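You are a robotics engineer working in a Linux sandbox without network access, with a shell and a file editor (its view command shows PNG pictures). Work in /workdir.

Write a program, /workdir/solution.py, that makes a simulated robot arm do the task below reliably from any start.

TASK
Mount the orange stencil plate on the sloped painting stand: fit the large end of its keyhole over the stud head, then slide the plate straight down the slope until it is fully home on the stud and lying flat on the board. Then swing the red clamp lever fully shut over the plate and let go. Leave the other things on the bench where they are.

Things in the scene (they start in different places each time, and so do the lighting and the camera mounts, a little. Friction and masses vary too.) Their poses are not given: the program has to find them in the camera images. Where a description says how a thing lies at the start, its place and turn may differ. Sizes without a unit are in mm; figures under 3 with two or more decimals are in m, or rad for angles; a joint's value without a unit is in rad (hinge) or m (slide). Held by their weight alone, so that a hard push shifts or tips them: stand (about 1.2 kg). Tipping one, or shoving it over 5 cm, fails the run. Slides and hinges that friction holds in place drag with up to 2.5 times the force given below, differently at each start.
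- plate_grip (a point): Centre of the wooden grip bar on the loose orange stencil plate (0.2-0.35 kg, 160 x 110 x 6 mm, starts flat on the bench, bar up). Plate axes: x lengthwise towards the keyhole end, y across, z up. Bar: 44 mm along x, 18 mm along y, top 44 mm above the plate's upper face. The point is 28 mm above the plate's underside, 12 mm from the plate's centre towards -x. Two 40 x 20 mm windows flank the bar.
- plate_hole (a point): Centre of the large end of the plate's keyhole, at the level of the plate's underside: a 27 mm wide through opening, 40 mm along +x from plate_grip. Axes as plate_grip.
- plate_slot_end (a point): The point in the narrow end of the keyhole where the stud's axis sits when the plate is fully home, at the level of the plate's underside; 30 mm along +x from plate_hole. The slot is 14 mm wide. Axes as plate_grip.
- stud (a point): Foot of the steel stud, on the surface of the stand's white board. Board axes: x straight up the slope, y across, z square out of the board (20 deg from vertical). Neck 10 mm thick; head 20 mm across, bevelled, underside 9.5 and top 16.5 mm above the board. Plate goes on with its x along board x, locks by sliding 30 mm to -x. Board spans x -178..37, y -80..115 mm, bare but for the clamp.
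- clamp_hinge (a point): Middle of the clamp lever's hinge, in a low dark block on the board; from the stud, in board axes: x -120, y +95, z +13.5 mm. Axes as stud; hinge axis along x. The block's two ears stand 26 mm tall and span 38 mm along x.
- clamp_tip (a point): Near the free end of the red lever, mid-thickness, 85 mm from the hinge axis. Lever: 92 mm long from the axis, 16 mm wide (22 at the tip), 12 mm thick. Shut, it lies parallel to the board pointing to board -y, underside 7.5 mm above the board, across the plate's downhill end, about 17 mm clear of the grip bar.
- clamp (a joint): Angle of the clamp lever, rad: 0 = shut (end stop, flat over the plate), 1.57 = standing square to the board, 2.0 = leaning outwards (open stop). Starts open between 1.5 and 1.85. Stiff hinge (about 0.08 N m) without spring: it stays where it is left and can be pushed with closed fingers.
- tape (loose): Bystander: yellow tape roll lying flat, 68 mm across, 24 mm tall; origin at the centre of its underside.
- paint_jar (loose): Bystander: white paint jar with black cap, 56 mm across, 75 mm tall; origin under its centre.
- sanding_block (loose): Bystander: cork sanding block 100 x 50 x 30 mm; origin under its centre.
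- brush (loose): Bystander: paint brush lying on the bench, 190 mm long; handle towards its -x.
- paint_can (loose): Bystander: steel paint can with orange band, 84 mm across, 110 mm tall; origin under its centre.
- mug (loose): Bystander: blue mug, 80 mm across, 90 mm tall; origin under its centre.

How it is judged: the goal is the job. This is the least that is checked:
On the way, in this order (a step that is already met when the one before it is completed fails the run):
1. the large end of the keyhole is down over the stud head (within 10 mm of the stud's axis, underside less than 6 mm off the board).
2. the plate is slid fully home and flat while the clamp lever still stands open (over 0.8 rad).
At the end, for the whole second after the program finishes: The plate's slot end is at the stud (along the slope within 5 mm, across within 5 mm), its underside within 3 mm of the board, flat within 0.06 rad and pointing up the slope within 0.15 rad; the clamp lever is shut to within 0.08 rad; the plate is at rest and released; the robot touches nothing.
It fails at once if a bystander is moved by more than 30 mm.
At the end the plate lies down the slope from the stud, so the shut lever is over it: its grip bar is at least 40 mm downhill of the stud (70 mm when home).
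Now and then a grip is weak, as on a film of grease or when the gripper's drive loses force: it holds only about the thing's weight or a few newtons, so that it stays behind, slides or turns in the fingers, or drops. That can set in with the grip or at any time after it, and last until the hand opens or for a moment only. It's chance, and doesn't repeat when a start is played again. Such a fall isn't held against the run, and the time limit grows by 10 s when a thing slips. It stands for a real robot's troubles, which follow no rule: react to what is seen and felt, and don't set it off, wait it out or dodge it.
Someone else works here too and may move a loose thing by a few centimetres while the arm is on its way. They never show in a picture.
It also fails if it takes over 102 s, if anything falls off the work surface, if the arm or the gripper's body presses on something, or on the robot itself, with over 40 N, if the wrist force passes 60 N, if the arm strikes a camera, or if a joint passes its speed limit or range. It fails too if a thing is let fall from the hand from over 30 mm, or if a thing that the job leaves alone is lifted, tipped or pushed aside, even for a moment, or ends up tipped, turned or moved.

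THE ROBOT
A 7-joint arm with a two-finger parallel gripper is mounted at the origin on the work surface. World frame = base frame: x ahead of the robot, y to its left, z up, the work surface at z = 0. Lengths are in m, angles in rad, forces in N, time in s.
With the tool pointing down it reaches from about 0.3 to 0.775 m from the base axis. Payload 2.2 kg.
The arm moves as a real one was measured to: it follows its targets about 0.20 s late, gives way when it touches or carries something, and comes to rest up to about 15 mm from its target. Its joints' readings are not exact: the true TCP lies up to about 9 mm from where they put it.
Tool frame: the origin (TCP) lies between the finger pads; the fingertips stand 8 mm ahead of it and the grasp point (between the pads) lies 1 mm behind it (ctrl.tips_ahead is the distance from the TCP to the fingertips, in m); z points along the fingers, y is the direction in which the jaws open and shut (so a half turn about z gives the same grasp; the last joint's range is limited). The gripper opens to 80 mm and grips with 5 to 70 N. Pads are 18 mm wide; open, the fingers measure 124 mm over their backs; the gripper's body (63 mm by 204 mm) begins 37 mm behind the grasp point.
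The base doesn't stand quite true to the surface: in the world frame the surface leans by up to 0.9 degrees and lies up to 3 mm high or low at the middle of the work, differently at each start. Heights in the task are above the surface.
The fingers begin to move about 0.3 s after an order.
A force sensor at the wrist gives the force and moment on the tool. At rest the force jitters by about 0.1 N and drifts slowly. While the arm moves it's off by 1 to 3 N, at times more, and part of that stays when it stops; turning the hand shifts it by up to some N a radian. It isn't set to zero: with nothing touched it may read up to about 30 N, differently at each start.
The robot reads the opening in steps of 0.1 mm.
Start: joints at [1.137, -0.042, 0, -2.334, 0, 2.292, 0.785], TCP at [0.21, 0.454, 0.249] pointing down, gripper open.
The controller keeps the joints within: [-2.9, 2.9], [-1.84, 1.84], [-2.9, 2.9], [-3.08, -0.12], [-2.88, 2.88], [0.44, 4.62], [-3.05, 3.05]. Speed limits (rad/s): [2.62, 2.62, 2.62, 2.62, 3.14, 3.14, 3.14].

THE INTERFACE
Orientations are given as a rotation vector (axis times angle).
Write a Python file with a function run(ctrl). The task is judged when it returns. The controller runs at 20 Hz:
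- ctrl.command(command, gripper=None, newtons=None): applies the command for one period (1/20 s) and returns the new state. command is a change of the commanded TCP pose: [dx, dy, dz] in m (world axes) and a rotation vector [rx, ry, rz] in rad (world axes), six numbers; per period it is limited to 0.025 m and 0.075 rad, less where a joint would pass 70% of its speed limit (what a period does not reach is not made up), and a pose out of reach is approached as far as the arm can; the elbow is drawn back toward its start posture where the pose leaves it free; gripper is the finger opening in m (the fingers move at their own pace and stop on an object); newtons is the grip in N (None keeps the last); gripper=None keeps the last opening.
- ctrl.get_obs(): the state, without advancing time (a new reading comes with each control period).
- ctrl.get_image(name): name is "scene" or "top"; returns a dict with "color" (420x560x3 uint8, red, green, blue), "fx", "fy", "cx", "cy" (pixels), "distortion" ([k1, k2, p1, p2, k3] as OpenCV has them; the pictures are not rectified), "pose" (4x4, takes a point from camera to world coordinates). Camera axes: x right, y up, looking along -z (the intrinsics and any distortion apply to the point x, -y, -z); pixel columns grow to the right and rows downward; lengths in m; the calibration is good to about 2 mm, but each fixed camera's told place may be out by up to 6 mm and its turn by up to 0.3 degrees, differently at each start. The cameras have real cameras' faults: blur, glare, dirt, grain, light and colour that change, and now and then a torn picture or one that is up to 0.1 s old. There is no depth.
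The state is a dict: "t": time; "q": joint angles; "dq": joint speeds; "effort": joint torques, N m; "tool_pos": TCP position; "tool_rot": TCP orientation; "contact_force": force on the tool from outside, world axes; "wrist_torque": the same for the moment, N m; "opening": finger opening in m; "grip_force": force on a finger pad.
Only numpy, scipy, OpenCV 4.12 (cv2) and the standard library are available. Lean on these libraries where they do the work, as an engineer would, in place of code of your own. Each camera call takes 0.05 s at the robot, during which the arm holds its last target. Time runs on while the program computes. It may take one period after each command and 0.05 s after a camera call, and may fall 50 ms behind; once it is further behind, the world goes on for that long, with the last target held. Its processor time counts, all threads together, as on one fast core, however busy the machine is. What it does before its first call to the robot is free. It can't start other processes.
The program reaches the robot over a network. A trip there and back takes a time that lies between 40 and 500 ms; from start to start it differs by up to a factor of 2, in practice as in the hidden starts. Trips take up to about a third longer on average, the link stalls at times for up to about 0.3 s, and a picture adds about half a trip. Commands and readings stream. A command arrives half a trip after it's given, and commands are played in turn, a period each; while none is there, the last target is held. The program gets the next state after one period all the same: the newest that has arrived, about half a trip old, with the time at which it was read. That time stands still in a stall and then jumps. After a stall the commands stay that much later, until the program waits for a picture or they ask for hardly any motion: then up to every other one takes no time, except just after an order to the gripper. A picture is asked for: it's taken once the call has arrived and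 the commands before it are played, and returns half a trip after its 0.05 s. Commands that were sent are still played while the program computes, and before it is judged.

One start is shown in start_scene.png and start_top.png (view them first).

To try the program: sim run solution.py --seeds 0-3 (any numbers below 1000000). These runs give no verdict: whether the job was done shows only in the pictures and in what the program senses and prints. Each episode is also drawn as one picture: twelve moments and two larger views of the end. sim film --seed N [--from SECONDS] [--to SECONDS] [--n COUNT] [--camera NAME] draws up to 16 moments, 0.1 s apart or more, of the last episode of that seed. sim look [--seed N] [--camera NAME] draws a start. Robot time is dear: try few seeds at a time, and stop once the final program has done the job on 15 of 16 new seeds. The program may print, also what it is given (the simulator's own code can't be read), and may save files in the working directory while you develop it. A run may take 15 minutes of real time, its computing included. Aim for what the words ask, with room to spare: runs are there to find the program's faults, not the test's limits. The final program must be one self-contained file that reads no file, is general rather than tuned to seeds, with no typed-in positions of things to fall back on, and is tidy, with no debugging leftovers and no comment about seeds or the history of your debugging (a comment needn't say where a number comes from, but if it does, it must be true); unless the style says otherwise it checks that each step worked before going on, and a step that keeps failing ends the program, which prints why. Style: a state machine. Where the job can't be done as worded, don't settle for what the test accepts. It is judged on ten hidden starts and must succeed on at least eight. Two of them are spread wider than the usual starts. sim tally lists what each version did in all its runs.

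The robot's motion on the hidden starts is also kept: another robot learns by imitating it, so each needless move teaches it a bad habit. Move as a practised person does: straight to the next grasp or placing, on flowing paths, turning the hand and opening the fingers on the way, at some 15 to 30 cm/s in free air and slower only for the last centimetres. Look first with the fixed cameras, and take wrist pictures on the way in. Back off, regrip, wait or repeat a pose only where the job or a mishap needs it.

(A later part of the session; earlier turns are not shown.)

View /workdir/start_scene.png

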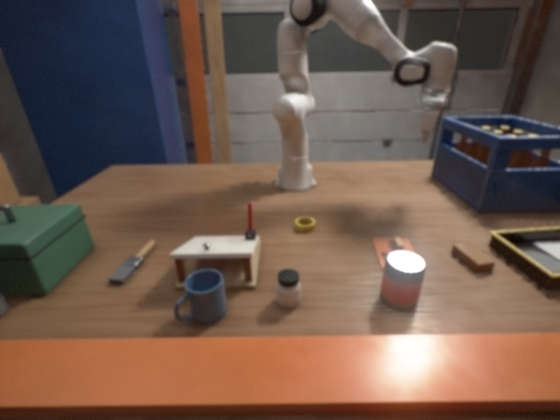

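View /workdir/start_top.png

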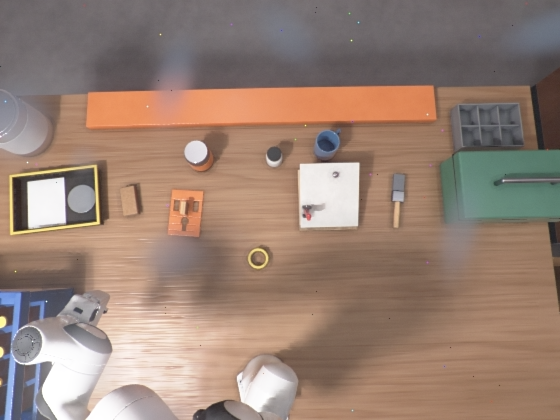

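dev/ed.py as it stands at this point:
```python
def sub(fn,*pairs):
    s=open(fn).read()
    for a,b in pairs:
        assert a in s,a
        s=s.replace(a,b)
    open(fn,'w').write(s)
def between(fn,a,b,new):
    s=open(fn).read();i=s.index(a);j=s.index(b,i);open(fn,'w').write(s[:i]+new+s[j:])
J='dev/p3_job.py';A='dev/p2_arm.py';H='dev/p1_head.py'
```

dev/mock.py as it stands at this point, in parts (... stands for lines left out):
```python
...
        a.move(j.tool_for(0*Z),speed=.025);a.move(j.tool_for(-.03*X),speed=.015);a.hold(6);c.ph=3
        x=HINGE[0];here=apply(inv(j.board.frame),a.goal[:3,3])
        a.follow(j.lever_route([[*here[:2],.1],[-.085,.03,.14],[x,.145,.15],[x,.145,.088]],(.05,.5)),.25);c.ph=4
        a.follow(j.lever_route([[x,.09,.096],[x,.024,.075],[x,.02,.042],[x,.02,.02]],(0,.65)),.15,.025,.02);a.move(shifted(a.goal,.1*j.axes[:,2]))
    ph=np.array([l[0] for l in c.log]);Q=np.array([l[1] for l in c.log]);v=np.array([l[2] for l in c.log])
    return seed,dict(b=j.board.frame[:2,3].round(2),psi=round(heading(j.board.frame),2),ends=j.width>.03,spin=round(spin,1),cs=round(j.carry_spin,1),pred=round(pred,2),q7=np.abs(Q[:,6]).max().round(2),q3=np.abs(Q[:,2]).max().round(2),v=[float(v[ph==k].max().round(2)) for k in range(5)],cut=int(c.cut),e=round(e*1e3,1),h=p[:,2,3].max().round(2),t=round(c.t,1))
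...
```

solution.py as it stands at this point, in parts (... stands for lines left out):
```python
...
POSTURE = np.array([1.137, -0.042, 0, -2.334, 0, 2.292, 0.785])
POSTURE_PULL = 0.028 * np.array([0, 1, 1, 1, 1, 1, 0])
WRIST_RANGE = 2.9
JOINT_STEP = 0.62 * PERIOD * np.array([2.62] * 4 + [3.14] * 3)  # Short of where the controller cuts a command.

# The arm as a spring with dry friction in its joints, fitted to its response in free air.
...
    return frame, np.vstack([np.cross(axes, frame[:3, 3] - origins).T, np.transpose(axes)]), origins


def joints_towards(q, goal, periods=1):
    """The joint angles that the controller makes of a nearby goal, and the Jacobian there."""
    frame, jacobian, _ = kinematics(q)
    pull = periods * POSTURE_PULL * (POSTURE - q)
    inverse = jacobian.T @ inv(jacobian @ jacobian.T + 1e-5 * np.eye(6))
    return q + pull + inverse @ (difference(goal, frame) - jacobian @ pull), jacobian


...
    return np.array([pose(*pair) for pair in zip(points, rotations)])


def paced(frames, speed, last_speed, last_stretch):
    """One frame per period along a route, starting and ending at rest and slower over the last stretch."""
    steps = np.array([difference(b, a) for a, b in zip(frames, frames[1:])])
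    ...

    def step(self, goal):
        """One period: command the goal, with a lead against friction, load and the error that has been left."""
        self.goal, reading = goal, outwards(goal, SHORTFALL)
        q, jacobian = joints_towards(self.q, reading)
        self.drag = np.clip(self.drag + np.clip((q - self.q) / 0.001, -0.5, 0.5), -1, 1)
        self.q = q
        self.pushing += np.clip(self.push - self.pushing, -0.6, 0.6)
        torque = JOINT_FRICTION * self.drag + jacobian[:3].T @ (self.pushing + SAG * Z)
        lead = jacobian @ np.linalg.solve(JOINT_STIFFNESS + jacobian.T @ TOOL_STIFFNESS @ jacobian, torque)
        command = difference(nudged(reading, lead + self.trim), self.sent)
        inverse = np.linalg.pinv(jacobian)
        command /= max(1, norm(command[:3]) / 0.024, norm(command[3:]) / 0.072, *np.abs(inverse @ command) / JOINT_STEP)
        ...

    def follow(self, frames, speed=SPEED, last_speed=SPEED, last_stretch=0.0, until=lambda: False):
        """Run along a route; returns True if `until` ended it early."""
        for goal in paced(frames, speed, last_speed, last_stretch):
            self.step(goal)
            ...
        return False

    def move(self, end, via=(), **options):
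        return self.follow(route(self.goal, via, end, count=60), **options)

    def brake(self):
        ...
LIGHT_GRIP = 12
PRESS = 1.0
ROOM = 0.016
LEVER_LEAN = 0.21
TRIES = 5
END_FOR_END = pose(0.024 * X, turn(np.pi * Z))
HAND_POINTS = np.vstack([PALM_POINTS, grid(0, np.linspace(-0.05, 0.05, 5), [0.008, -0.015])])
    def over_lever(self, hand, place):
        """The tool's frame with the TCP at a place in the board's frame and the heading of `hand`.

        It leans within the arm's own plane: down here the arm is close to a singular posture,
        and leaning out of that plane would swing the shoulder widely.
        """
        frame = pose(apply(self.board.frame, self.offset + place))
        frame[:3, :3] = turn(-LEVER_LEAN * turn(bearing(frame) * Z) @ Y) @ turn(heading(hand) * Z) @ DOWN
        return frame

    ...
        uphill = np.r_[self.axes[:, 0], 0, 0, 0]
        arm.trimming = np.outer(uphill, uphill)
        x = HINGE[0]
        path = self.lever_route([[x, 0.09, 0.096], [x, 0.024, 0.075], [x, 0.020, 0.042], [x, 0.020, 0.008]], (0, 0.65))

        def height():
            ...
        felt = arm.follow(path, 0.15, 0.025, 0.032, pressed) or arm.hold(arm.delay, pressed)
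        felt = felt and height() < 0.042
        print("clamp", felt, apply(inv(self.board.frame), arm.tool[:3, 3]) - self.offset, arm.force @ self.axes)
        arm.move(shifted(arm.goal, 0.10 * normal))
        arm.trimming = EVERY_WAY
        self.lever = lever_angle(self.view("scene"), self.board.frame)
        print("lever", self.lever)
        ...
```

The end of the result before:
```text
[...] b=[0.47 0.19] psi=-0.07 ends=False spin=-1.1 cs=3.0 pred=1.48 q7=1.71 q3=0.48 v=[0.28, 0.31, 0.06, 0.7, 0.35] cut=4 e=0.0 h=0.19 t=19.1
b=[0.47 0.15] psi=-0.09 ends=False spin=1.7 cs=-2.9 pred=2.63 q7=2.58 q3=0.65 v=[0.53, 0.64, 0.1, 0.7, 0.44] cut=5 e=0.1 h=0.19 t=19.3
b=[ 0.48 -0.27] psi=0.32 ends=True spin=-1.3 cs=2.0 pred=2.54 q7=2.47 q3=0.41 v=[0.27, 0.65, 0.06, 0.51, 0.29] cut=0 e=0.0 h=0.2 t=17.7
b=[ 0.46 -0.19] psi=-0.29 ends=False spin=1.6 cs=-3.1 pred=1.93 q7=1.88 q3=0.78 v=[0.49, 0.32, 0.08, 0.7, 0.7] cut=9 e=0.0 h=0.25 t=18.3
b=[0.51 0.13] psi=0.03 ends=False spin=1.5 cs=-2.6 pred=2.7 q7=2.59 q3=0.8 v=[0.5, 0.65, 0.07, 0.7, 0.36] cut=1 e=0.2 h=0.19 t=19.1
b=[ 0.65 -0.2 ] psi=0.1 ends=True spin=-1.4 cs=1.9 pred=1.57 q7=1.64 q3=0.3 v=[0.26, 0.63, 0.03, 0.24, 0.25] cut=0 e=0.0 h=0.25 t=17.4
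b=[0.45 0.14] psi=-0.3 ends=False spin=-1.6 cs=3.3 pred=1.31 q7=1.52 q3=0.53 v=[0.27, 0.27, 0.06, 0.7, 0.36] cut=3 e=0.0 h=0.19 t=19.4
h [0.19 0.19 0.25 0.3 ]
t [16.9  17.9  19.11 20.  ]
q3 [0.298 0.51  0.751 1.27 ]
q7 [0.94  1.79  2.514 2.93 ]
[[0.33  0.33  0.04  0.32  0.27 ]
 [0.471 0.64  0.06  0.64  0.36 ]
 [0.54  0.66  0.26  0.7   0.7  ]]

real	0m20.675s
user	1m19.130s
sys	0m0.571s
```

```bash
cd /workdir; python - <<'E'
import sys;sys.path.insert(0,'dev')
from ed import *
sub(J,("LEVER_LEAN = 0.21\n",""),
("""        It leans within the arm's own plane: down here the arm is close to a singular posture,
        and leaning out of that plane would swing the shoulder widely.
""","""        Square to the board the arm would be close to a singular posture here and swing its shoulder widely.
        So the hand is upright, and leans, in the arm's own plane, only low down where the palm must clear the bar.
"""),
("        frame[:3, :3] = turn(-LEVER_LEAN *","        lean = np.interp(place[2], [0.03, 0.08], [0.24, 0])\n        frame[:3, :3] = turn(-lean *"),
("[x, 0.020, 0.008]], (0, 0.65))","[x, 0.020, 0.008]], (0.1, 0.85))"),
("        arm.move(shifted(arm.goal, 0.10 * normal))\n","        arm.follow(self.lever_route([[x, 0.020, 0.11]], (0.25, 1)))\n"),
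)
sub('dev/mock.py',("(0,.65)),.15,.025,.02);a.move(shifted(a.goal,.1*j.axes[:,2]))","(.1,.85)),.15,.025,.02);a.follow(j.lever_route([[x,.02,.11]],(.25,1)))"))
sub(A,("JOINT_STEP = 0.62","JOINT_STEP = 0.56"))
E
cat dev/p1_head.py dev/p2_arm.py dev/p3_job.py > solution.py;OMP_NUM_THREADS=1 python dev/mock.py
```

```text
none []
b=[0.5  0.14] psi=0.11 ends=False spin=1.1 cs=-2.1 pred=2.42 q7=2.3 q3=0.82 v=[0.46, 0.59, 0.09, 0.7, 0.56] cut=2 e=0.4 h=0.19 t=19.0
b=[0.45 0.17] psi=-0.09 ends=False spin=-1.2 cs=3.1 pred=1.46 q7=1.71 q3=0.55 v=[0.25, 0.37, 0.06, 0.7, 0.69] cut=4 e=0.0 h=0.2 t=18.7
b=[0.46 0.12] psi=0.24 ends=False spin=0.4 cs=-1.3 pred=1.69 q7=1.29 q3=1.41 v=[0.34, 0.56, 0.21, 0.7, 0.7] cut=39 e=0.0 h=0.19 t=17.4
b=[0.47 0.18] psi=0.09 ends=False spin=-0.3 cs=-0.7 pred=2.08 q7=2.1 q3=0.44 v=[0.28, 0.59, 0.08, 0.7, 0.56] cut=4 e=0.0 h=0.19 t=17.5
b=[ 0.46 -0.13] psi=0.34 ends=False spin=1.8 cs=-2.6 pred=1.84 q7=1.81 q3=0.38 v=[0.44, 0.26, 0.06, 0.7, 0.7] cut=15 e=0.0 h=0.19 t=18.1
b=[ 0.65 -0.27] psi=0.09 ends=False spin=2.8 cs=-3.9 pred=2.85 q7=2.8 q3=0.31 v=[0.44, 0.27, 0.05, 0.37, 0.54] cut=0 e=0.0 h=0.2 t=20.0
b=[0.45 0.17] psi=-0.27 ends=False spin=-0.7 cs=-0.7 pred=2.47 q7=2.49 q3=0.49 v=[0.26, 0.58, 0.06, 0.7, 0.56] cut=3 e=0.0 h=0.19 t=17.6
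b=[0.45 0.13] psi=0.07 ends=True spin=1.3 cs=-0.8 pred=2.26 q7=2.18 q3=0.68 v=[0.48, 0.58, 0.26, 0.7, 0.7] cut=20 e=0.0 h=0.19 t=17.3
b=[ 0.47 -0.2 ] psi=-0.12 ends=False spin=2.2 cs=-3.5 pred=1.97 q7=1.91 q3=0.3 v=[0.44, 0.34, 0.07, 0.7, 0.56] cut=4 e=0.0 h=0.25 t=19.0
b=[0.46 0.15] psi=-0.03 ends=False spin=0.9 cs=1.1 pred=1.67 q7=1.89 q3=0.49 v=[0.4, 0.38, 0.09, 0.7, 0.7] cut=11 e=0.0 h=0.19 t=17.6
b=[ 0.49 -0.15] psi=0.08 ends=False spin=-1.2 cs=0.1 pred=1.36 q7=1.39 q3=0.61 v=[0.23, 0.49, 0.08, 0.7, 0.67] cut=4 e=0.0 h=0.2 t=16.6
b=[ 0.46 -0.18] psi=0.11 ends=False spin=-0.9 cs=-0.2 pred=0.88 q7=0.92 q3=0.56 v=[0.21, 0.42, 0.08, 0.7, 0.7] cut=10 e=0.0 h=0.2 t=16.6
b=[ 0.46 -0.17] psi=-0.22 ends=False spin=1.5 cs=-2.9 pred=1.32 q7=1.28 q3=0.53 v=[0.46, 0.28, 0.11, 0.7, 0.7] cut=8 e=0.0 h=0.25 t=18.0
b=[0.47 0.19] psi=-0.07 ends=False spin=-1.1 cs=3.0 pred=1.48 q7=1.7 q3=0.48 v=[0.28, 0.31, 0.06, 0.7, 0.56] cut=4 e=0.0 h=0.19 t=19.1
b=[0.47 0.15] psi=-0.09 ends=False spin=1.7 cs=-2.9 pred=2.63 q7=2.58 q3=0.65 v=[0.53, 0.58, 0.1, 0.7, 0.7] cut=5 e=1.9 h=0.19 t=19.3
b=[ 0.48 -0.27] psi=0.32 ends=True spin=-1.3 cs=2.0 pred=2.54 q7=2.47 q3=0.41 v=[0.27, 0.61, 0.06, 0.56, 0.56] cut=0 e=0.0 h=0.2 t=17.7
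b=[ 0.46 -0.19] psi=-0.29 ends=False spin=1.6 cs=-3.1 pred=1.93 q7=1.88 q3=0.7 v=[0.49, 0.32, 0.08, 0.55, 0.7] cut=13 e=0.0 h=0.25 t=18.3
b=[0.51 0.13] psi=0.03 ends=False spin=1.5 cs=-2.6 pred=2.7 q7=2.59 q3=0.8 v=[0.5, 0.58, 0.07, 0.7, 0.56] cut=1 e=1.8 h=0.19 t=19.1
b=[ 0.65 -0.2 ] psi=0.1 ends=True spin=-1.4 cs=1.9 pred=1.57 q7=1.64 q3=0.3 v=[0.26, 0.57, 0.03, 0.4, 0.55] cut=0 e=0.0 h=0.25 t=17.4
b=[0.45 0.14] psi=-0.3 ends=False spin=-1.6 cs=3.3 pred=1.3 q7=1.49 q3=0.53 v=[0.27, 0.27, 0.06, 0.7, 0.56] cut=3 e=0.0 h=0.19 t=19.4
h [0.19 0.19 0.25 0.3 ]
t [16.9  17.9  19.11 20.  ]
q3 [0.28  0.51  0.732 1.41 ]
q7 [0.939 1.78  2.514 2.93 ]
[[0.33  0.33  0.04  0.48  0.56 ]
 [0.471 0.59  0.06  0.691 0.56 ]
 [0.54  0.64  0.26  0.7   0.7  ]]
```

```bash
cd /workdir; python - <<'E'
import sys;sys.path.insert(0,'dev')
from ed import *
between(A,"def paced(","    bends =",'''def paced(frames, q, speed, last_speed, last_stretch):
    """One frame per period along a route from the joint angles q: from rest to rest, slower over the last stretch."""
    steps = np.array([difference(b, a) for a, b in zip(frames, frames[1:])])
    joints = list(itertools.accumulate(frames, lambda angles, frame: joints_towards(angles, frame, 0.5)[0], initial=q))
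    lengths = norm(steps[:, :3], axis=1)
    needs = np.maximum(norm(steps[:, 3:], axis=1) / TURN_RATE, np.max(np.abs(np.diff(joints[1:], axis=0)) / JOINT_RATE, axis=1))
    spans = np.maximum(lengths, needs * speed) + 1e-9
''')
sub(A,("JOINT_STEP = 0.56 * PERIOD * np.array([2.62] * 4 + [3.14] * 3)  # Short of where the controller cuts a command.\n","JOINT_RATE = np.array([0.9] * 4 + [1.1, 1.1, 1.55])\nJOINT_STEP = 0.6 * PERIOD * np.array([2.62] * 4 + [3.14] * 3)  # Short of where the controller cuts a command.\n"),
("paced(frames, speed,","paced(frames, self.q, speed,"),("count=120","count=72"),("route(self.goal, via, end, count=60)","route(self.goal, via, end, count=40)"),
("def joints_towards(q, goal, periods=1):\n    \"\"\"The joint angles that the controller makes of a nearby goal, and the Jacobian there.\"\"\"","def joints_towards(q, goal, periods=1):\n    \"\"\"The joint angles that the controller makes of a nearby goal within some periods, and the Jacobian at q.\"\"\""),
("inverse @ (difference(goal, frame)","inverse @ (difference(outwards(goal, SHORTFALL), frame)"),
("""        self.goal, reading = goal, outwards(goal, SHORTFALL)
        q, jacobian = joints_towards(self.q, reading)
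""","""        q, jacobian = joints_towards(self.q, goal)
"""),("        self.q = q\n","        self.q, self.goal = q, goal\n"),("nudged(reading, lead","nudged(outwards(goal, SHORTFALL), lead"))
sub(J,("        arm.follow(self.lever_route([[x, 0.020, 0.11]], (0.25, 1)))\n","        arm.move(shifted(arm.goal, -0.095 * arm.goal[:3, 2]))\n"),("path[::4]","path[::2]"))
sub('dev/mock.py',("a.follow(j.lever_route([[x,.02,.11]],(.25,1)))","a.move(shifted(a.goal,-.095*a.goal[:3,2]))"))
E
cat dev/p1_head.py dev/p2_arm.py dev/p3_job.py > solution.py;OMP_NUM_THREADS=1 python dev/mock.py
```

```text
none []
b=[0.51 0.13] psi=-0.34 ends=False spin=-0.5 cs=-1.0 pred=2.23 q7=2.28 q3=0.56 v=[0.35, 0.5, 0.04, 0.35, 0.29] cut=0 e=5.8 h=0.19 t=19.2
b=[ 0.68 -0.15] psi=0.31 ends=False spin=0.9 cs=-1.7 pred=0.98 q7=0.93 q3=0.28 v=[0.5, 0.24, 0.05, 0.32, 0.23] cut=0 e=5.9 h=0.2 t=16.7
b=[0.52 0.31] psi=-0.29 ends=False spin=0.0 cs=1.7 pred=1.19 q7=1.35 q3=0.64 v=[0.3, 0.21, 0.05, 0.35, 0.31] cut=0 e=5.5 h=0.19 t=18.8
b=[0.51 0.3 ] psi=0.06 ends=False spin=-1.3 cs=0.2 pred=2.05 q7=1.95 q3=0.56 v=[0.3, 0.41, 0.06, 0.35, 0.28] cut=0 e=5.3 h=0.19 t=18.1
b=[0.57 0.34] psi=-0.29 ends=False spin=0.8 cs=-2.2 pred=2.04 q7=2.1 q3=0.65 v=[0.4, 0.5, 0.02, 0.32, 0.35] cut=0 e=5.5 h=0.19 t=18.9
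b=[0.64 0.24] psi=-0.15 ends=False spin=1.4 cs=0.4 pred=2.77 q7=2.63 q3=0.96 v=[0.46, 0.29, 0.03, 0.34, 0.28] cut=0 e=5.3 h=0.19 t=18.2
b=[ 0.53 -0.2 ] psi=-0.09 ends=False spin=-0.0 cs=-1.2 pred=0.78 q7=0.78 q3=0.28 v=[0.32, 0.33, 0.05, 0.35, 0.29] cut=0 e=6.0 h=0.2 t=17.5
b=[0.67 0.3 ] psi=-0.19 ends=False spin=-1.1 cs=2.9 pred=1.44 q7=1.61 q3=0.58 v=[0.27, 0.26, 0.04, 0.33, 0.34] cut=0 e=5.3 h=0.19 t=19.6
b=[0.69 0.19] psi=0.2 ends=False spin=-1.5 cs=0.6 pred=1.15 q7=1.15 q3=0.44 v=[0.3, 0.19, 0.03, 0.35, 0.25] cut=0 e=5.7 h=0.19 t=17.9
b=[ 0.52 -0.26] psi=0.19 ends=False spin=1.1 cs=-2.1 pred=1.06 q7=1.0 q3=0.34 v=[0.5, 0.23, 0.05, 0.35, 0.27] cut=0 e=5.8 h=0.2 t=17.7
b=[0.5  0.31] psi=-0.25 ends=False spin=0.1 cs=-1.4 pred=2.29 q7=2.29 q3=0.57 v=[0.29, 0.5, 0.04, 0.35, 0.3] cut=0 e=5.5 h=0.19 t=18.2
b=[ 0.57 -0.26] psi=-0.33 ends=False spin=-0.7 cs=2.4 pred=2.66 q7=2.85 q3=0.62 v=[0.2, 0.51, 0.06, 0.35, 0.27] cut=0 e=6.0 h=0.3 t=17.6
b=[0.68 0.16] psi=-0.22 ends=False spin=-0.1 cs=-1.3 pred=1.55 q7=1.56 q3=0.61 v=[0.31, 0.51, 0.03, 0.34, 0.28] cut=0 e=5.6 h=0.19 t=17.7
b=[0.66 0.31] psi=-0.17 ends=False spin=-0.4 cs=-0.9 pred=1.77 q7=1.82 q3=0.71 v=[0.32, 0.5, 0.03, 0.33, 0.33] cut=0 e=5.2 h=0.19 t=19.1
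b=[ 0.54 -0.28] psi=0.25 ends=False spin=0.5 cs=-1.4 pred=0.78 q7=0.78 q3=0.31 v=[0.35, 0.2, 0.05, 0.35, 0.26] cut=0 e=5.8 h=0.2 t=17.2
b=[0.65 0.2 ] psi=-0.32 ends=False spin=0.2 cs=-1.7 pred=1.76 q7=1.81 q3=0.57 v=[0.31, 0.51, 0.02, 0.33, 0.3] cut=0 e=5.7 h=0.19 t=18.0
b=[0.55 0.14] psi=-0.11 ends=False spin=1.2 cs=-2.5 pred=2.04 q7=1.98 q3=0.61 v=[0.48, 0.5, 0.03, 0.35, 0.28] cut=0 e=5.8 h=0.19 t=18.5
b=[0.49 0.25] psi=-0.09 ends=False spin=1.6 cs=0.4 pred=2.84 q7=2.67 q3=0.9 v=[0.49, 0.36, 0.05, 0.35, 0.29] cut=0 e=5.3 h=0.19 t=18.3
b=[0.62 0.18] psi=-0.29 ends=False spin=-0.2 cs=-1.2 pred=1.77 q7=1.81 q3=0.5 v=[0.35, 0.5, 0.03, 0.34, 0.28] cut=0 e=5.8 h=0.19 t=18.4
b=[0.67 0.18] psi=-0.31 ends=False spin=0.6 cs=-2.1 pred=1.94 q7=1.79 q3=0.77 v=[0.39, 0.51, 0.02, 0.34, 0.3] cut=0 e=5.5 h=0.19 t=18.9
b=[0.56 0.15] psi=0.02 ends=False spin=-0.5 cs=2.5 pred=1.77 q7=2.04 q3=0.54 v=[0.27, 0.32, 0.03, 0.35, 0.28] cut=0 e=5.7 h=0.19 t=18.2
b=[ 0.6  -0.28] psi=-0.29 ends=False spin=1.5 cs=0.2 pred=2.75 q7=2.81 q3=0.27 v=[0.5, 0.32, 0.03, 0.35, 0.25] cut=0 e=5.3 h=0.25 t=17.8
b=[0.5  0.14] psi=0.11 ends=False spin=1.1 cs=-2.1 pred=2.41 q7=2.29 q3=0.81 v=[0.45, 0.52, 0.08, 0.36, 0.37] cut=0 e=5.8 h=0.19 t=20.5
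b=[ 0.6  -0.15] psi=-0.27 ends=False spin=0.1 cs=1.6 pred=2.27 q7=2.39 q3=0.18 v=[0.23, 0.5, 0.03, 0.35, 0.27] cut=0 e=5.6 h=0.25 t=17.2
b=[ 0.55 -0.25] psi=0.0 ends=False spin=1.2 cs=-2.3 pred=1.24 q7=1.19 q3=0.33 v=[0.5, 0.23, 0.05, 0.35, 0.27] cut=0 e=5.8 h=0.2 t=17.7
b=[0.45 0.17] psi=-0.09 ends=False spin=-1.2 cs=3.1 pred=1.46 q7=1.79 q3=0.56 v=[0.27, 0.34, 0.06, 0.36, 0.37] cut=0 e=5.4 h=0.2 t=19.8
b=[0.51 0.14] psi=0.15 ends=False spin=-0.3 cs=-0.7 pred=1.39 q7=1.32 q3=0.52 v=[0.31, 0.51, 0.06, 0.35, 0.4] cut=0 e=5.7 h=0.19 t=18.6
b=[ 0.53 -0.15] psi=-0.12 ends=False spin=-1.1 cs=3.0 pred=2.83 q7=2.86 q3=0.37 v=[0.3, 0.51, 0.03, 0.35, 0.3] cut=0 e=5.9 h=0.2 t=18.7
b=[0.66 0.3 ] psi=-0.33 ends=False spin=1.2 cs=-2.7 pred=2.61 q7=2.4 q3=0.93 v=[0.43, 0.51, 0.02, 0.32, 0.35] cut=0 e=5.0 h=0.19 t=19.3
b=[0.57 0.24] psi=-0.16 ends=False spin=1.3 cs=0.5 pred=2.46 q7=2.3 q3=0.84 v=[0.47, 0.31, 0.03, 0.35, 0.28] cut=0 e=5.5 h=0.19 t=17.4
b=[ 0.55 -0.14] psi=0.06 ends=False spin=-2.2 cs=1.2 pred=2.3 q7=2.33 q3=0.32 v=[0.28, 0.5, 0.04, 0.35, 0.29] cut=0 e=6.0 h=0.2 t=17.9
b=[0.47 0.27] psi=-0.02 ends=False spin=-0.8 cs=2.8 pred=1.39 q7=1.63 q3=0.46 v=[0.25, 0.25, 0.04, 0.35, 0.29] cut=0 e=5.6 h=0.19 t=19.1
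b=[0.59 0.21] psi=-0.12 ends=False spin=-1.3 cs=3.2 pred=1.52 q7=1.76 q3=0.51 v=[0.33, 0.25, 0.05, 0.35, 0.28] cut=0 e=5.6 h=0.19 t=20.0
b=[0.59 0.33] psi=-0.17 ends=False spin=0.5 cs=-1.8 pred=1.87 q7=1.92 q3=0.62 v=[0.35, 0.5, 0.02, 0.32, 0.32] cut=0 e=5.5 h=0.19 t=18.5
b=[ 0.66 -0.18] psi=0.11 ends=False spin=1.3 cs=-2.3 pred=1.18 q7=1.11 q3=0.3 v=[0.5, 0.24, 0.04, 0.34, 0.24] cut=0 e=5.9 h=0.2 t=17.4
b=[ 0.56 -0.34] psi=0.31 ends=False spin=-1.4 cs=0.6 pred=1.36 q7=1.45 q3=0.42 v=[0.23, 0.5, 0.06, 0.34, 0.24] cut=0 e=5.8 h=0.2 t=17.0
b=[ 0.55 -0.33] psi=-0.07 ends=False spin=-0.9 cs=-0.3 pred=0.89 q7=0.92 q3=0.26 v=[0.22, 0.26, 0.04, 0.34, 0.26] cut=0 e=5.8 h=0.2 t=17.2
b=[ 0.61 -0.14] psi=0.14 ends=False spin=1.9 cs=-2.9 pred=1.89 q7=1.88 q3=0.3 v=[0.5, 0.27, 0.05, 0.34, 0.27] cut=0 e=5.8 h=0.23 t=18.2
b=[ 0.51 -0.29] psi=0.09 ends=False spin=1.0 cs=-2.0 pred=1.23 q7=1.22 q3=0.28 v=[0.44, 0.21, 0.05, 0.35, 0.27] cut=0 e=5.9 h=0.2 t=17.9
b=[0.58 0.15] psi=-0.14 ends=False spin=-0.2 cs=2.1 pred=1.59 q7=1.84 q3=0.62 v=[0.26, 0.23, 0.04, 0.35, 0.27] cut=0 e=5.7 h=0.19 t=18.8
b=[0.62 0.34] psi=-0.31 ends=False spin=-1.3 cs=-0.2 pred=2.05 q7=2.06 q3=0.51 v=[0.33, 0.33, 0.03, 0.32, 0.35] cut=0 e=5.5 h=0.19 t=19.2
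b=[0.63 0.15] psi=0.23 ends=False spin=-1.1 cs=0.2 pred=1.1 q7=1.1 q3=0.45 v=[0.29, 0.25, 0.03, 0.35, 0.25] cut=0 e=5.8 h=0.19 t=17.6
b=[ 0.56 -0.32] psi=0.14 ends=False spin=0.5 cs=-1.5 pred=0.78 q7=0.78 q3=0.44 v=[0.46, 0.23, 0.06, 0.35, 0.25] cut=0 e=5.6 h=0.2 t=16.9
b=[0.46 0.12] psi=0.24 ends=False spin=0.4 cs=-1.3 pred=1.36 q7=1.3 q3=1.97 v=[0.34, 0.51, 0.21, 0.63, 0.7] cut=28 e=5.7 h=0.19 t=27.2
b=[0.51 0.21] psi=0.33 ends=False spin=-0.1 cs=2.4 pred=2.27 q7=2.36 q3=0.73 v=[0.33, 0.34, 0.03, 0.35, 0.29] cut=0 e=5.4 h=0.19 t=19.3
b=[0.58 0.3 ] psi=0.22 ends=False spin=0.7 cs=-1.6 pred=1.93 q7=1.84 q3=0.72 v=[0.39, 0.5, 0.03, 0.35, 0.26] cut=0 e=5.5 h=0.19 t=18.9
b=[0.47 0.18] psi=0.09 ends=False spin=-0.3 cs=-0.7 pred=2.04 q7=2.09 q3=0.43 v=[0.29, 0.51, 0.07, 0.36, 0.31] cut=0 e=5.8 h=0.19 t=18.8
b=[ 0.63 -0.23] psi=-0.28 ends=False spin=0.1 cs=1.6 pred=2.42 q7=2.48 q3=0.24 v=[0.27, 0.5, 0.03, 0.35, 0.24] cut=0 e=5.8 h=0.23 t=17.5
b=[ 0.59 -0.24] psi=0.14 ends=False spin=-0.6 cs=-0.4 pred=0.78 q7=0.78 q3=0.22 v=[0.23, 0.23, 0.04, 0.34, 0.26] cut=0 e=5.8 h=0.2 t=17.1
b=[ 0.59 -0.21] psi=0.09 ends=False spin=0.6 cs=-1.6 pred=0.88 q7=0.86 q3=0.32 v=[0.37, 0.22, 0.05, 0.34, 0.26] cut=0 e=5.9 h=0.2 t=17.0
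b=[0.65 0.25] psi=0.33 ends=False spin=-0.7 cs=3.1 pred=2.17 q7=2.28 q3=0.62 v=[0.29, 0.36, 0.03, 0.35, 0.24] cut=0 e=5.4 h=0.19 t=19.4
b=[ 0.52 -0.18] psi=-0.19 ends=False spin=0.8 cs=-2.1 pred=0.98 q7=0.96 q3=0.31 v=[0.41, 0.34, 0.05, 0.35, 0.3] cut=0 e=6.0 h=0.2 t=17.8
b=[0.59 0.24] psi=-0.35 ends=False spin=1.4 cs=0.3 pred=2.63 q7=2.54 q3=0.8 v=[0.48, 0.26, 0.04, 0.35, 0.31] cut=0 e=5.7 h=0.19 t=19.0
b=[0.62 0.2 ] psi=0.3 ends=False spin=0.9 cs=-1.7 pred=2.36 q7=2.14 q3=0.88 v=[0.42, 0.51, 0.03, 0.35, 0.25] cut=0 e=5.4 h=0.19 t=18.6
b=[ 0.57 -0.14] psi=0.05 ends=False spin=-0.1 cs=-1.0 pred=0.78 q7=0.78 q3=0.4 v=[0.18, 0.3, 0.05, 0.35, 0.28] cut=0 e=5.6 h=0.25 t=16.8
b=[0.66 0.17] psi=-0.19 ends=False spin=0.1 cs=-1.5 pred=1.53 q7=1.55 q3=0.66 v=[0.31, 0.5, 0.03, 0.35, 0.28] cut=0 e=5.6 h=0.19 t=18.5
b=[ 0.45 -0.35] psi=0.16 ends=False spin=-0.5 cs=-0.5 pred=0.86 q7=0.8 q3=0.43 v=[0.21, 0.27, 0.06, 0.35, 0.27] cut=0 e=5.8 h=0.2 t=17.3
b=[ 0.56 -0.31] psi=-0.11 ends=False spin=-1.6 cs=0.3 pred=1.45 q7=1.53 q3=0.33 v=[0.23, 0.43, 0.04, 0.34, 0.26] cut=0 e=5.6 h=0.23 t=17.2
b=[0.66 0.18] psi=-0.2 ends=False spin=0.8 cs=1.0 pred=1.58 q7=1.77 q3=0.52 v=[0.38, 0.2, 0.03, 0.34, 0.28] cut=0 e=5.9 h=0.19 t=17.4
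b=[0.65 0.15] psi=-0.09 ends=False spin=-1.1 cs=3.0 pred=1.73 q7=1.95 q3=0.53 v=[0.28, 0.34, 0.03, 0.35, 0.27] cut=0 e=5.6 h=0.19 t=18.7
b=[ 0.46 -0.13] psi=0.34 ends=False spin=1.8 cs=-2.6 pred=1.83 q7=1.82 q3=0.39 v=[0.5, 0.29, 0.06, 0.36, 0.67] cut=0 e=5.7 h=0.19 t=22.3
b=[ 0.64 -0.27] psi=0.15 ends=False spin=2.0 cs=-3.0 pred=1.85 q7=1.79 q3=0.33 v=[0.47, 0.23, 0.05, 0.32, 0.23] cut=0 e=5.7 h=0.2 t=18.6
b=[ 0.63 -0.3 ] psi=-0.15 ends=False spin=-1.1 cs=-0.2 pred=1.18 q7=1.21 q3=0.23 v=[0.25, 0.22, 0.03, 0.35, 0.23] cut=0 e=5.5 h=0.23 t=17.4
b=[ 0.69 -0.17] psi=0.0 ends=False spin=1.2 cs=0.8 pred=2.83 q7=2.92 q3=0.41 v=[0.5, 0.49, 0.03, 0.35, 0.23] cut=0 e=6.0 h=0.26 t=17.1
b=[0.58 0.14] psi=-0.13 ends=False spin=-1.2 cs=3.1 pred=1.62 q7=1.88 q3=0.42 v=[0.26, 0.3, 0.04, 0.35, 0.27] cut=0 e=5.9 h=0.19 t=18.9
b=[ 0.57 -0.21] psi=-0.19 ends=False spin=0.6 cs=1.2 pred=2.69 q7=2.73 q3=0.19 v=[0.34, 0.5, 0.03, 0.35, 0.27] cut=0 e=5.9 h=0.2 t=17.2
b=[0.62 0.14] psi=0.09 ends=False spin=-0.5 cs=2.6 pred=1.97 q7=2.15 q3=0.61 v=[0.26, 0.32, 0.03, 0.35, 0.26] cut=0 e=5.6 h=0.19 t=19.2
b=[0.48 0.24] psi=-0.14 ends=False spin=0.8 cs=1.1 pred=1.83 q7=1.77 q3=0.67 v=[0.41, 0.27, 0.04, 0.35, 0.29] cut=0 e=5.6 h=0.19 t=18.4
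b=[ 0.65 -0.27] psi=0.09 ends=False spin=2.8 cs=-3.9 pred=2.85 q7=2.8 q3=0.31 v=[0.5, 0.28, 0.05, 0.33, 0.23] cut=0 e=5.9 h=0.2 t=20.0
b=[ 0.58 -0.32] psi=0.16 ends=False spin=-0.9 cs=-0.1 pred=1.0 q7=1.02 q3=0.26 v=[0.22, 0.28, 0.04, 0.34, 0.24] cut=0 e=5.8 h=0.2 t=17.1
b=[0.62 0.19] psi=0.33 ends=False spin=0.2 cs=2.2 pred=2.28 q7=2.36 q3=0.57 v=[0.29, 0.35, 0.03, 0.35, 0.25] cut=0 e=5.7 h=0.19 t=18.6
b=[0.58 0.3 ] psi=0.09 ends=False spin=-1.0 cs=-0.1 pred=1.6 q7=1.61 q3=0.52 v=[0.27, 0.38, 0.03, 0.35, 0.27] cut=0 e=5.5 h=0.19 t=17.3
b=[0.45 0.17] psi=-0.27 ends=False spin=-0.7 cs=-0.7 pred=2.45 q7=2.49 q3=0.49 v=[0.26, 0.51, 0.05, 0.35, 0.31] cut=0 e=5.6 h=0.19 t=18.7
b=[0.52 0.18] psi=0.34 ends=False spin=1.1 cs=-1.9 pred=2.14 q7=2.01 q3=0.77 v=[0.42, 0.51, 0.03, 0.35, 0.3] cut=0 e=5.6 h=0.19 t=18.0
b=[ 0.57 -0.28] psi=0.12 ends=False spin=2.0 cs=-3.0 pred=2.07 q7=2.02 q3=0.33 v=[0.5, 0.24, 0.05, 0.35, 0.26] cut=0 e=5.9 h=0.2 t=18.6
b=[0.49 0.27] psi=0.13 ends=False spin=1.5 cs=-2.6 pred=2.53 q7=2.5 q3=0.65 v=[0.49, 0.51, 0.04, 0.36, 0.28] cut=0 e=5.7 h=0.19 t=20.2
b=[0.69 0.28] psi=0.15 ends=False spin=-0.7 cs=-0.2 pred=1.3 q7=1.3 q3=0.61 v=[0.33, 0.3, 0.03, 0.35, 0.26] cut=0 e=5.4 h=0.19 t=17.9
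b=[ 0.58 -0.18] psi=-0.12 ends=False spin=0.8 cs=-2.0 pred=0.89 q7=0.89 q3=0.32 v=[0.48, 0.26, 0.04, 0.35, 0.27] cut=0 e=5.6 h=0.25 t=17.2
b=[0.67 0.24] psi=0.24 ends=False spin=1.2 cs=1.0 pred=2.5 q7=2.35 q3=0.81 v=[0.46, 0.22, 0.03, 0.35, 0.25] cut=0 e=5.5 h=0.19 t=18.3
b=[ 0.47 -0.33] psi=-0.32 ends=False spin=-1.3 cs=-0.2 pred=1.27 q7=1.35 q3=0.61 v=[0.22, 0.37, 0.07, 0.35, 0.28] cut=0 e=5.8 h=0.25 t=17.8
b=[0.45 0.13] psi=0.07 ends=False spin=-0.3 cs=-0.8 pred=2.27 q7=2.24 q3=0.62 v=[0.26, 0.51, 0.2, 0.37, 0.44] cut=0 e=5.9 h=0.19 t=22.8
b=[ 0.5  -0.33] psi=0.08 ends=False spin=-1.4 cs=0.3 pred=1.36 q7=1.4 q3=0.38 v=[0.22, 0.46, 0.06, 0.35, 0.27] cut=0 e=5.8 h=0.2 t=17.3
b=[0.66 0.17] psi=0.34 ends=False spin=0.3 cs=2.1 pred=2.43 q7=2.49 q3=0.72 v=[0.34, 0.33, 0.03, 0.35, 0.24] cut=0 e=5.6 h=0.19 t=19.0
b=[0.46 0.26] psi=-0.13 ends=False spin=1.3 cs=-2.6 pred=2.42 q7=2.37 q3=0.78 v=[0.46, 0.51, 0.07, 0.35, 0.29] cut=0 e=5.1 h=0.19 t=19.7
b=[0.67 0.29] psi=0.27 ends=False spin=-0.2 cs=-0.7 pred=1.21 q7=1.22 q3=0.69 v=[0.32, 0.4, 0.03, 0.35, 0.25] cut=0 e=5.4 h=0.19 t=18.6
b=[0.56 0.23] psi=-0.02 ends=False spin=0.3 cs=1.7 pred=1.59 q7=1.83 q3=0.59 v=[0.35, 0.28, 0.04, 0.35, 0.27] cut=0 e=5.8 h=0.19 t=18.9
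b=[0.49 0.26] psi=-0.09 ends=False spin=-1.4 cs=3.3 pred=1.37 q7=1.61 q3=0.53 v=[0.26, 0.24, 0.05, 0.35, 0.28] cut=0 e=5.5 h=0.19 t=20.0
b=[0.64 0.16] psi=-0.01 ends=False spin=-0.9 cs=-0.3 pred=1.37 q7=1.37 q3=0.51 v=[0.26, 0.41, 0.03, 0.35, 0.26] cut=0 e=5.7 h=0.19 t=17.3
b=[0.62 0.28] psi=0.13 ends=False spin=-0.1 cs=2.2 pred=1.76 q7=1.97 q3=0.52 v=[0.25, 0.25, 0.03, 0.35, 0.26] cut=0 e=5.6 h=0.19 t=18.3
b=[0.63 0.29] psi=-0.34 ends=False spin=0.6 cs=-2.1 pred=1.91 q7=1.97 q3=0.72 v=[0.38, 0.5, 0.02, 0.31, 0.35] cut=0 e=5.5 h=0.19 t=19.3
b=[0.61 0.24] psi=-0.06 ends=False spin=0.1 cs=-1.3 pred=1.54 q7=1.56 q3=0.51 v=[0.27, 0.51, 0.03, 0.35, 0.27] cut=0 e=5.7 h=0.19 t=17.8
b=[0.67 0.31] psi=-0.15 ends=False spin=0.6 cs=1.2 pred=1.73 q7=1.68 q3=0.64 v=[0.37, 0.21, 0.03, 0.34, 0.33] cut=0 e=5.6 h=0.19 t=19.1
b=[ 0.47 -0.2 ] psi=-0.12 ends=False spin=2.2 cs=-3.5 pred=1.97 q7=1.91 q3=0.33 v=[0.45, 0.32, 0.06, 0.36, 0.32] cut=0 e=5.9 h=0.25 t=20.5
b=[0.58 0.23] psi=-0.05 ends=False spin=1.8 cs=-3.0 pred=2.67 q7=2.61 q3=0.62 v=[0.5, 0.51, 0.03, 0.35, 0.27] cut=0 e=5.7 h=0.19 t=19.2
b=[ 0.64 -0.29] psi=-0.32 ends=False spin=-0.7 cs=-0.7 pred=0.93 q7=0.93 q3=0.36 v=[0.2, 0.26, 0.03, 0.35, 0.23] cut=0 e=6.0 h=0.3 t=17.1
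b=[ 0.67 -0.17] psi=-0.08 ends=False spin=-0.1 cs=2.0 pred=2.61 q7=2.73 q3=0.26 v=[0.2, 0.5, 0.03, 0.35, 0.24] cut=0 e=5.7 h=0.25 t=17.4
b=[0.63 0.25] psi=-0.01 ends=False spin=-0.6 cs=2.6 pred=1.64 q7=1.86 q3=0.58 v=[0.26, 0.24, 0.04, 0.35, 0.27] cut=0 e=5.6 h=0.19 t=19.1
b=[ 0.55 -0.24] psi=0.33 ends=False spin=2.2 cs=-3.0 pred=2.1 q7=2.01 q3=0.36 v=[0.48, 0.24, 0.06, 0.35, 0.27] cut=0 e=5.7 h=0.2 t=18.8
b=[ 0.65 -0.14] psi=-0.15 ends=False spin=0.6 cs=1.2 pred=2.51 q7=2.66 q3=0.4 v=[0.43, 0.5, 0.03, 0.35, 0.25] cut=0 e=5.7 h=0.27 t=16.9
b=[0.59 0.24] psi=0.33 ends=False spin=0.7 cs=1.7 pred=2.21 q7=2.3 q3=0.67 v=[0.39, 0.27, 0.03, 0.35, 0.26] cut=0 e=5.7 h=0.19 t=18.4
b=[0.59 0.19] psi=-0.32 ends=False spin=0.7 cs=-2.1 pred=1.85 q7=1.92 q3=0.55 v=[0.36, 0.51, 0.03, 0.35, 0.29] cut=0 e=5.8 h=0.19 t=19.1
b=[ 0.54 -0.3 ] psi=0.06 ends=False spin=1.2 cs=-2.3 pred=1.06 q7=0.98 q3=0.39 v=[0.5, 0.22, 0.06, 0.35, 0.27] cut=0 e=5.6 h=0.2 t=17.6
b=[ 0.59 -0.31] psi=-0.14 ends=False spin=1.3 cs=-2.6 pred=1.42 q7=1.36 q3=0.34 v=[0.5, 0.25, 0.05, 0.34, 0.25] cut=0 e=5.8 h=0.2 t=17.9
b=[0.5  0.16] psi=0.25 ends=False spin=0.7 cs=1.6 pred=2.22 q7=2.35 q3=0.5 v=[0.36, 0.37, 0.04, 0.35, 0.31] cut=0 e=5.8 h=0.19 t=18.2
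b=[0.62 0.17] psi=-0.26 ends=False spin=0.3 cs=-1.7 pred=1.73 q7=1.79 q3=0.71 v=[0.35, 0.5, 0.03, 0.34, 0.28] cut=0 e=5.5 h=0.19 t=18.8
b=[ 0.69 -0.14] psi=0.0 ends=False spin=1.3 cs=-2.4 pred=1.44 q7=1.42 q3=0.33 v=[0.5, 0.28, 0.04, 0.35, 0.23] cut=0 e=5.8 h=0.25 t=17.6
b=[0.46 0.15] psi=-0.03 ends=False spin=0.9 cs=1.1 pred=1.68 q7=1.97 q3=0.48 v=[0.4, 0.35, 0.09, 0.36, 0.39] cut=0 e=5.9 h=0.19 t=19.2
b=[ 0.56 -0.24] psi=0.16 ends=False spin=-1.7 cs=0.7 pred=1.47 q7=1.55 q3=0.3 v=[0.22, 0.5, 0.04, 0.35, 0.27] cut=0 e=5.9 h=0.2 t=17.0
b=[ 0.6  -0.15] psi=-0.1 ends=False spin=-1.3 cs=0.0 pred=1.19 q7=1.28 q3=0.33 v=[0.2, 0.3, 0.04, 0.35, 0.27] cut=0 e=5.8 h=0.25 t=16.8
b=[0.65 0.29] psi=-0.12 ends=False spin=-0.2 cs=2.1 pred=1.51 q7=1.69 q3=0.54 v=[0.26, 0.21, 0.03, 0.34, 0.3] cut=0 e=5.5 h=0.19 t=18.2
b=[0.57 0.28] psi=0.0 ends=False spin=-0.7 cs=2.7 pred=1.54 q7=1.76 q3=0.64 v=[0.28, 0.23, 0.04, 0.34, 0.28] cut=0 e=5.2 h=0.19 t=19.4
b=[ 0.49 -0.24] psi=0.11 ends=False spin=0.7 cs=-1.8 pred=0.96 q7=0.96 q3=0.31 v=[0.4, 0.26, 0.05, 0.35, 0.29] cut=0 e=5.9 h=0.2 t=17.7
b=[ 0.65 -0.3 ] psi=-0.34 ends=False spin=0.9 cs=-2.4 pred=0.93 q7=0.93 q3=0.36 v=[0.5, 0.3, 0.03, 0.35, 0.23] cut=0 e=6.0 h=0.3 t=17.5
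b=[ 0.49 -0.15] psi=0.08 ends=False spin=-1.2 cs=0.1 pred=1.37 q7=1.39 q3=0.59 v=[0.23, 0.48, 0.07, 0.36, 0.32] cut=0 e=5.9 h=0.2 t=18.3
b=[ 0.48 -0.22] psi=0.14 ends=False spin=-1.5 cs=0.6 pred=1.57 q7=1.61 q3=0.46 v=[0.24, 0.5, 0.06, 0.35, 0.3] cut=0 e=5.8 h=0.2 t=17.9
b=[0.59 0.25] psi=0.22 ends=False spin=-0.3 cs=-0.6 pred=1.28 q7=1.28 q3=0.65 v=[0.29, 0.5, 0.03, 0.35, 0.26] cut=0 e=5.5 h=0.19 t=17.4
b=[ 0.66 -0.34] psi=0.32 ends=False spin=-2.4 cs=1.6 pred=2.41 q7=2.45 q3=0.26 v=[0.29, 0.5, 0.02, 0.36, 0.21] cut=0 e=5.8 h=0.2 t=18.2
b=[ 0.49 -0.26] psi=-0.1 ends=False spin=0.1 cs=-1.3 pred=0.78 q7=0.78 q3=0.37 v=[0.23, 0.32, 0.06, 0.36, 0.29] cut=0 e=5.8 h=0.2 t=17.3
b=[ 0.68 -0.18] psi=-0.2 ends=False spin=-0.1 cs=-1.3 pred=0.97 q7=0.98 q3=0.33 v=[0.21, 0.24, 0.03, 0.35, 0.24] cut=0 e=5.8 h=0.25 t=17.0
b=[ 0.63 -0.31] psi=-0.25 ends=False spin=-0.7 cs=-0.6 pred=0.81 q7=0.81 q3=0.31 v=[0.22, 0.21, 0.03, 0.35, 0.23] cut=0 e=5.8 h=0.23 t=17.1
b=[ 0.46 -0.18] psi=0.11 ends=False spin=-0.9 cs=-0.2 pred=0.88 q7=0.91 q3=0.55 v=[0.21, 0.44, 0.07, 0.36, 0.58] cut=0 e=5.9 h=0.2 t=18.3
b=[ 0.52 -0.31] psi=0.06 ends=False spin=-1.5 cs=0.4 pred=1.58 q7=1.61 q3=0.27 v=[0.24, 0.46, 0.05, 0.35, 0.27] cut=0 e=5.8 h=0.2 t=17.5
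b=[0.49 0.21] psi=-0.2 ends=False spin=0.6 cs=-1.9 pred=2.25 q7=2.28 q3=0.57 v=[0.35, 0.51, 0.04, 0.35, 0.29] cut=0 e=5.8 h=0.19 t=19.3
b=[ 0.46 -0.17] psi=-0.22 ends=False spin=1.5 cs=-2.9 pred=1.32 q7=1.27 q3=0.56 v=[0.49, 0.28, 0.1, 0.37, 0.6] cut=0 e=5.9 h=0.25 t=22.2
b=[0.64 0.34] psi=0.17 ends=False spin=-0.0 cs=2.2 pred=1.75 q7=1.94 q3=0.64 v=[0.33, 0.21, 0.04, 0.35, 0.27] cut=0 e=5.5 h=0.19 t=19.4
b=[ 0.57 -0.21] psi=-0.22 ends=False spin=0.7 cs=-2.0 pred=0.95 q7=0.95 q3=0.33 v=[0.5, 0.28, 0.04, 0.35, 0.27] cut=0 e=6.0 h=0.3 t=17.0
b=[ 0.68 -0.14] psi=0.34 ends=False spin=0.9 cs=-1.7 pred=1.09 q7=1.05 q3=0.43 v=[0.48, 0.32, 0.04, 0.32, 0.23] cut=0 e=5.8 h=0.25 t=16.9
b=[0.5  0.19] psi=0.29 ends=False spin=-1.4 cs=3.7 pred=2.13 q7=2.28 q3=0.53 v=[0.27, 0.44, 0.03, 0.35, 0.3] cut=0 e=5.5 h=0.19 t=20.0
b=[0.56 0.22] psi=-0.07 ends=False spin=-1.6 cs=3.6 pred=1.54 q7=1.78 q3=0.54 v=[0.29, 0.28, 0.04, 0.35, 0.28] cut=0 e=5.4 h=0.19 t=19.7
b=[0.51 0.33] psi=0.27 ends=False spin=1.4 cs=-2.3 pred=2.52 q7=2.47 q3=0.72 v=[0.49, 0.51, 0.03, 0.35, 0.27] cut=0 e=5.5 h=0.19 t=19.7
b=[0.47 0.19] psi=-0.07 ends=False spin=-1.1 cs=3.0 pred=1.48 q7=1.75 q3=0.48 v=[0.28, 0.33, 0.05, 0.36, 0.31] cut=0 e=5.5 h=0.19 t=20.1
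b=[ 0.59 -0.24] psi=-0.25 ends=False spin=1.3 cs=-2.7 pred=1.1 q7=0.96 q3=0.31 v=[0.47, 0.25, 0.04, 0.35, 0.26] cut=0 e=6.0 h=0.3 t=17.8
b=[0.64 0.29] psi=0.27 ends=False spin=-0.9 cs=0.0 pred=1.24 q7=1.24 q3=0.49 v=[0.32, 0.24, 0.03, 0.35, 0.25] cut=0 e=5.7 h=0.19 t=18.5
b=[0.57 0.2 ] psi=0.05 ends=False spin=0.9 cs=-2.0 pred=1.82 q7=1.76 q3=0.64 v=[0.42, 0.51, 0.03, 0.35, 0.27] cut=0 e=5.7 h=0.19 t=18.4
b=[0.57 0.25] psi=0.2 ends=False spin=0.4 cs=-1.4 pred=1.77 q7=1.63 q3=0.75 v=[0.37, 0.51, 0.03, 0.35, 0.26] cut=0 e=5.5 h=0.19 t=18.7
b=[ 0.52 -0.33] psi=0.34 ends=False spin=1.4 cs=-2.2 pred=1.62 q7=1.59 q3=0.42 v=[0.5, 0.27, 0.06, 0.35, 0.26] cut=0 e=5.6 h=0.2 t=17.6
b=[0.47 0.15] psi=-0.09 ends=False spin=1.7 cs=-2.9 pred=2.62 q7=2.58 q3=0.64 v=[0.5, 0.51, 0.08, 0.36, 0.37] cut=0 e=5.8 h=0.19 t=21.0
b=[ 0.52 -0.22] psi=0.09 ends=False spin=-0.7 cs=-0.3 pred=0.78 q7=0.79 q3=0.38 v=[0.21, 0.38, 0.06, 0.35, 0.29] cut=0 e=5.7 h=0.2 t=17.1
b=[0.64 0.25] psi=0.31 ends=False spin=-0.2 cs=-0.6 pred=1.14 q7=1.15 q3=0.52 v=[0.32, 0.38, 0.03, 0.35, 0.25] cut=0 e=5.7 h=0.19 t=18.3
b=[ 0.59 -0.15] psi=-0.3 ends=False spin=0.6 cs=-2.0 pred=1.15 q7=1.15 q3=0.36 v=[0.33, 0.36, 0.04, 0.35, 0.27] cut=0 e=5.9 h=0.2 t=17.5
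b=[0.6  0.28] psi=-0.19 ends=False spin=-1.3 cs=0.0 pred=1.92 q7=1.93 q3=0.48 v=[0.27, 0.33, 0.03, 0.32, 0.3] cut=0 e=5.5 h=0.19 t=18.3
b=[ 0.69 -0.12] psi=-0.22 ends=False spin=1.3 cs=0.5 pred=2.28 q7=2.35 q3=0.19 v=[0.5, 0.32, 0.03, 0.35, 0.25] cut=0 e=6.0 h=0.26 t=17.2
b=[ 0.48 -0.27] psi=0.32 ends=True spin=-1.3 cs=2.0 pred=2.51 q7=2.46 q3=0.38 v=[0.27, 0.5, 0.06, 0.35, 0.28] cut=0 e=5.8 h=0.2 t=18.3
b=[0.68 0.24] psi=0.11 ends=False spin=1.3 cs=0.8 pred=2.44 q7=2.38 q3=0.74 v=[0.48, 0.19, 0.03, 0.35, 0.26] cut=0 e=5.6 h=0.19 t=18.8
b=[ 0.46 -0.19] psi=-0.29 ends=False spin=1.6 cs=-3.1 pred=1.91 q7=1.88 q3=0.7 v=[0.5, 0.32, 0.07, 0.38, 0.38] cut=0 e=5.9 h=0.25 t=20.9
b=[0.51 0.32] psi=-0.2 ends=False spin=0.6 cs=1.2 pred=1.55 q7=1.52 q3=0.59 v=[0.35, 0.27, 0.05, 0.35, 0.3] cut=0 e=5.7 h=0.19 t=18.9
b=[0.54 0.22] psi=-0.11 ends=False spin=-0.4 cs=2.3 pred=1.47 q7=1.71 q3=0.45 v=[0.28, 0.22, 0.04, 0.35, 0.28] cut=0 e=5.8 h=0.19 t=18.6
b=[ 0.64 -0.27] psi=0.04 ends=False spin=2.6 cs=-3.7 pred=2.79 q7=2.75 q3=0.32 v=[0.5, 0.29, 0.05, 0.34, 0.23] cut=0 e=5.9 h=0.2 t=19.6
b=[ 0.58 -0.29] psi=0.12 ends=False spin=1.1 cs=-2.1 pred=1.02 q7=0.95 q3=0.35 v=[0.5, 0.22, 0.05, 0.34, 0.25] cut=0 e=5.8 h=0.2 t=17.4
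b=[ 0.51 -0.17] psi=0.17 ends=False spin=-1.2 cs=0.2 pred=1.08 q7=1.16 q3=0.37 v=[0.2, 0.5, 0.05, 0.35, 0.3] cut=0 e=5.9 h=0.2 t=17.1
b=[0.67 0.3 ] psi=-0.12 ends=False spin=0.9 cs=-2.2 pred=2.0 q7=1.95 q3=0.69 v=[0.43, 0.51, 0.02, 0.34, 0.32] cut=0 e=5.5 h=0.19 t=19.1
b=[0.54 0.28] psi=0.13 ends=False spin=-1.1 cs=3.2 pred=1.63 q7=1.88 q3=0.52 v=[0.26, 0.27, 0.04, 0.34, 0.27] cut=0 e=5.5 h=0.19 t=19.5
b=[0.51 0.13] psi=0.03 ends=False spin=1.5 cs=-2.6 pred=2.69 q7=2.59 q3=0.8 v=[0.49, 0.51, 0.06, 0.36, 0.3] cut=0 e=5.6 h=0.19 t=20.2
b=[0.58 0.15] psi=0.25 ends=False spin=1.3 cs=1.0 pred=2.64 q7=2.57 q3=0.85 v=[0.47, 0.28, 0.03, 0.35, 0.27] cut=0 e=5.7 h=0.19 t=18.7
b=[ 0.61 -0.17] psi=-0.21 ends=False spin=-1.0 cs=-0.4 pred=1.03 q7=1.03 q3=0.3 v=[0.24, 0.25, 0.03, 0.35, 0.26] cut=0 e=6.0 h=0.2 t=16.8
b=[ 0.65 -0.2 ] psi=0.1 ends=True spin=-1.4 cs=1.9 pred=1.55 q7=1.64 q3=0.3 v=[0.26, 0.5, 0.03, 0.34, 0.24] cut=0 e=5.4 h=0.25 t=17.6
b=[0.45 0.14] psi=-0.3 ends=False spin=-1.6 cs=3.3 pred=1.3 q7=1.59 q3=0.53 v=[0.27, 0.3, 0.06, 0.36, 0.36] cut=0 e=5.2 h=0.19 t=20.4
b=[ 0.66 -0.21] psi=-0.21 ends=False spin=-1.0 cs=2.7 pred=2.47 q7=2.66 q3=0.28 v=[0.21, 0.5, 0.03, 0.35, 0.24] cut=0 e=6.0 h=0.3 t=17.8
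b=[ 0.64 -0.26] psi=0.07 ends=False spin=-2.1 cs=1.0 pred=2.22 q7=2.25 q3=0.27 v=[0.28, 0.49, 0.03, 0.34, 0.24] cut=0 e=5.9 h=0.2 t=17.9
b=[0.59 0.2 ] psi=-0.15 ends=False spin=-1.1 cs=3.0 pred=1.51 q7=1.74 q3=0.44 v=[0.33, 0.25, 0.05, 0.35, 0.28] cut=0 e=5.8 h=0.19 t=19.3
h [0.19 0.19 0.25 0.3 ]
t [17.1  18.3  19.82 27.2 ]
q3 [0.28  0.51  0.731 1.97 ]
q7 [0.948 1.79  2.543 2.92 ]
[[0.33  0.33  0.04  0.35  0.27 ]
 [0.5   0.51  0.06  0.36  0.341]
 [0.5   0.52  0.21  0.63  0.7  ]]
```

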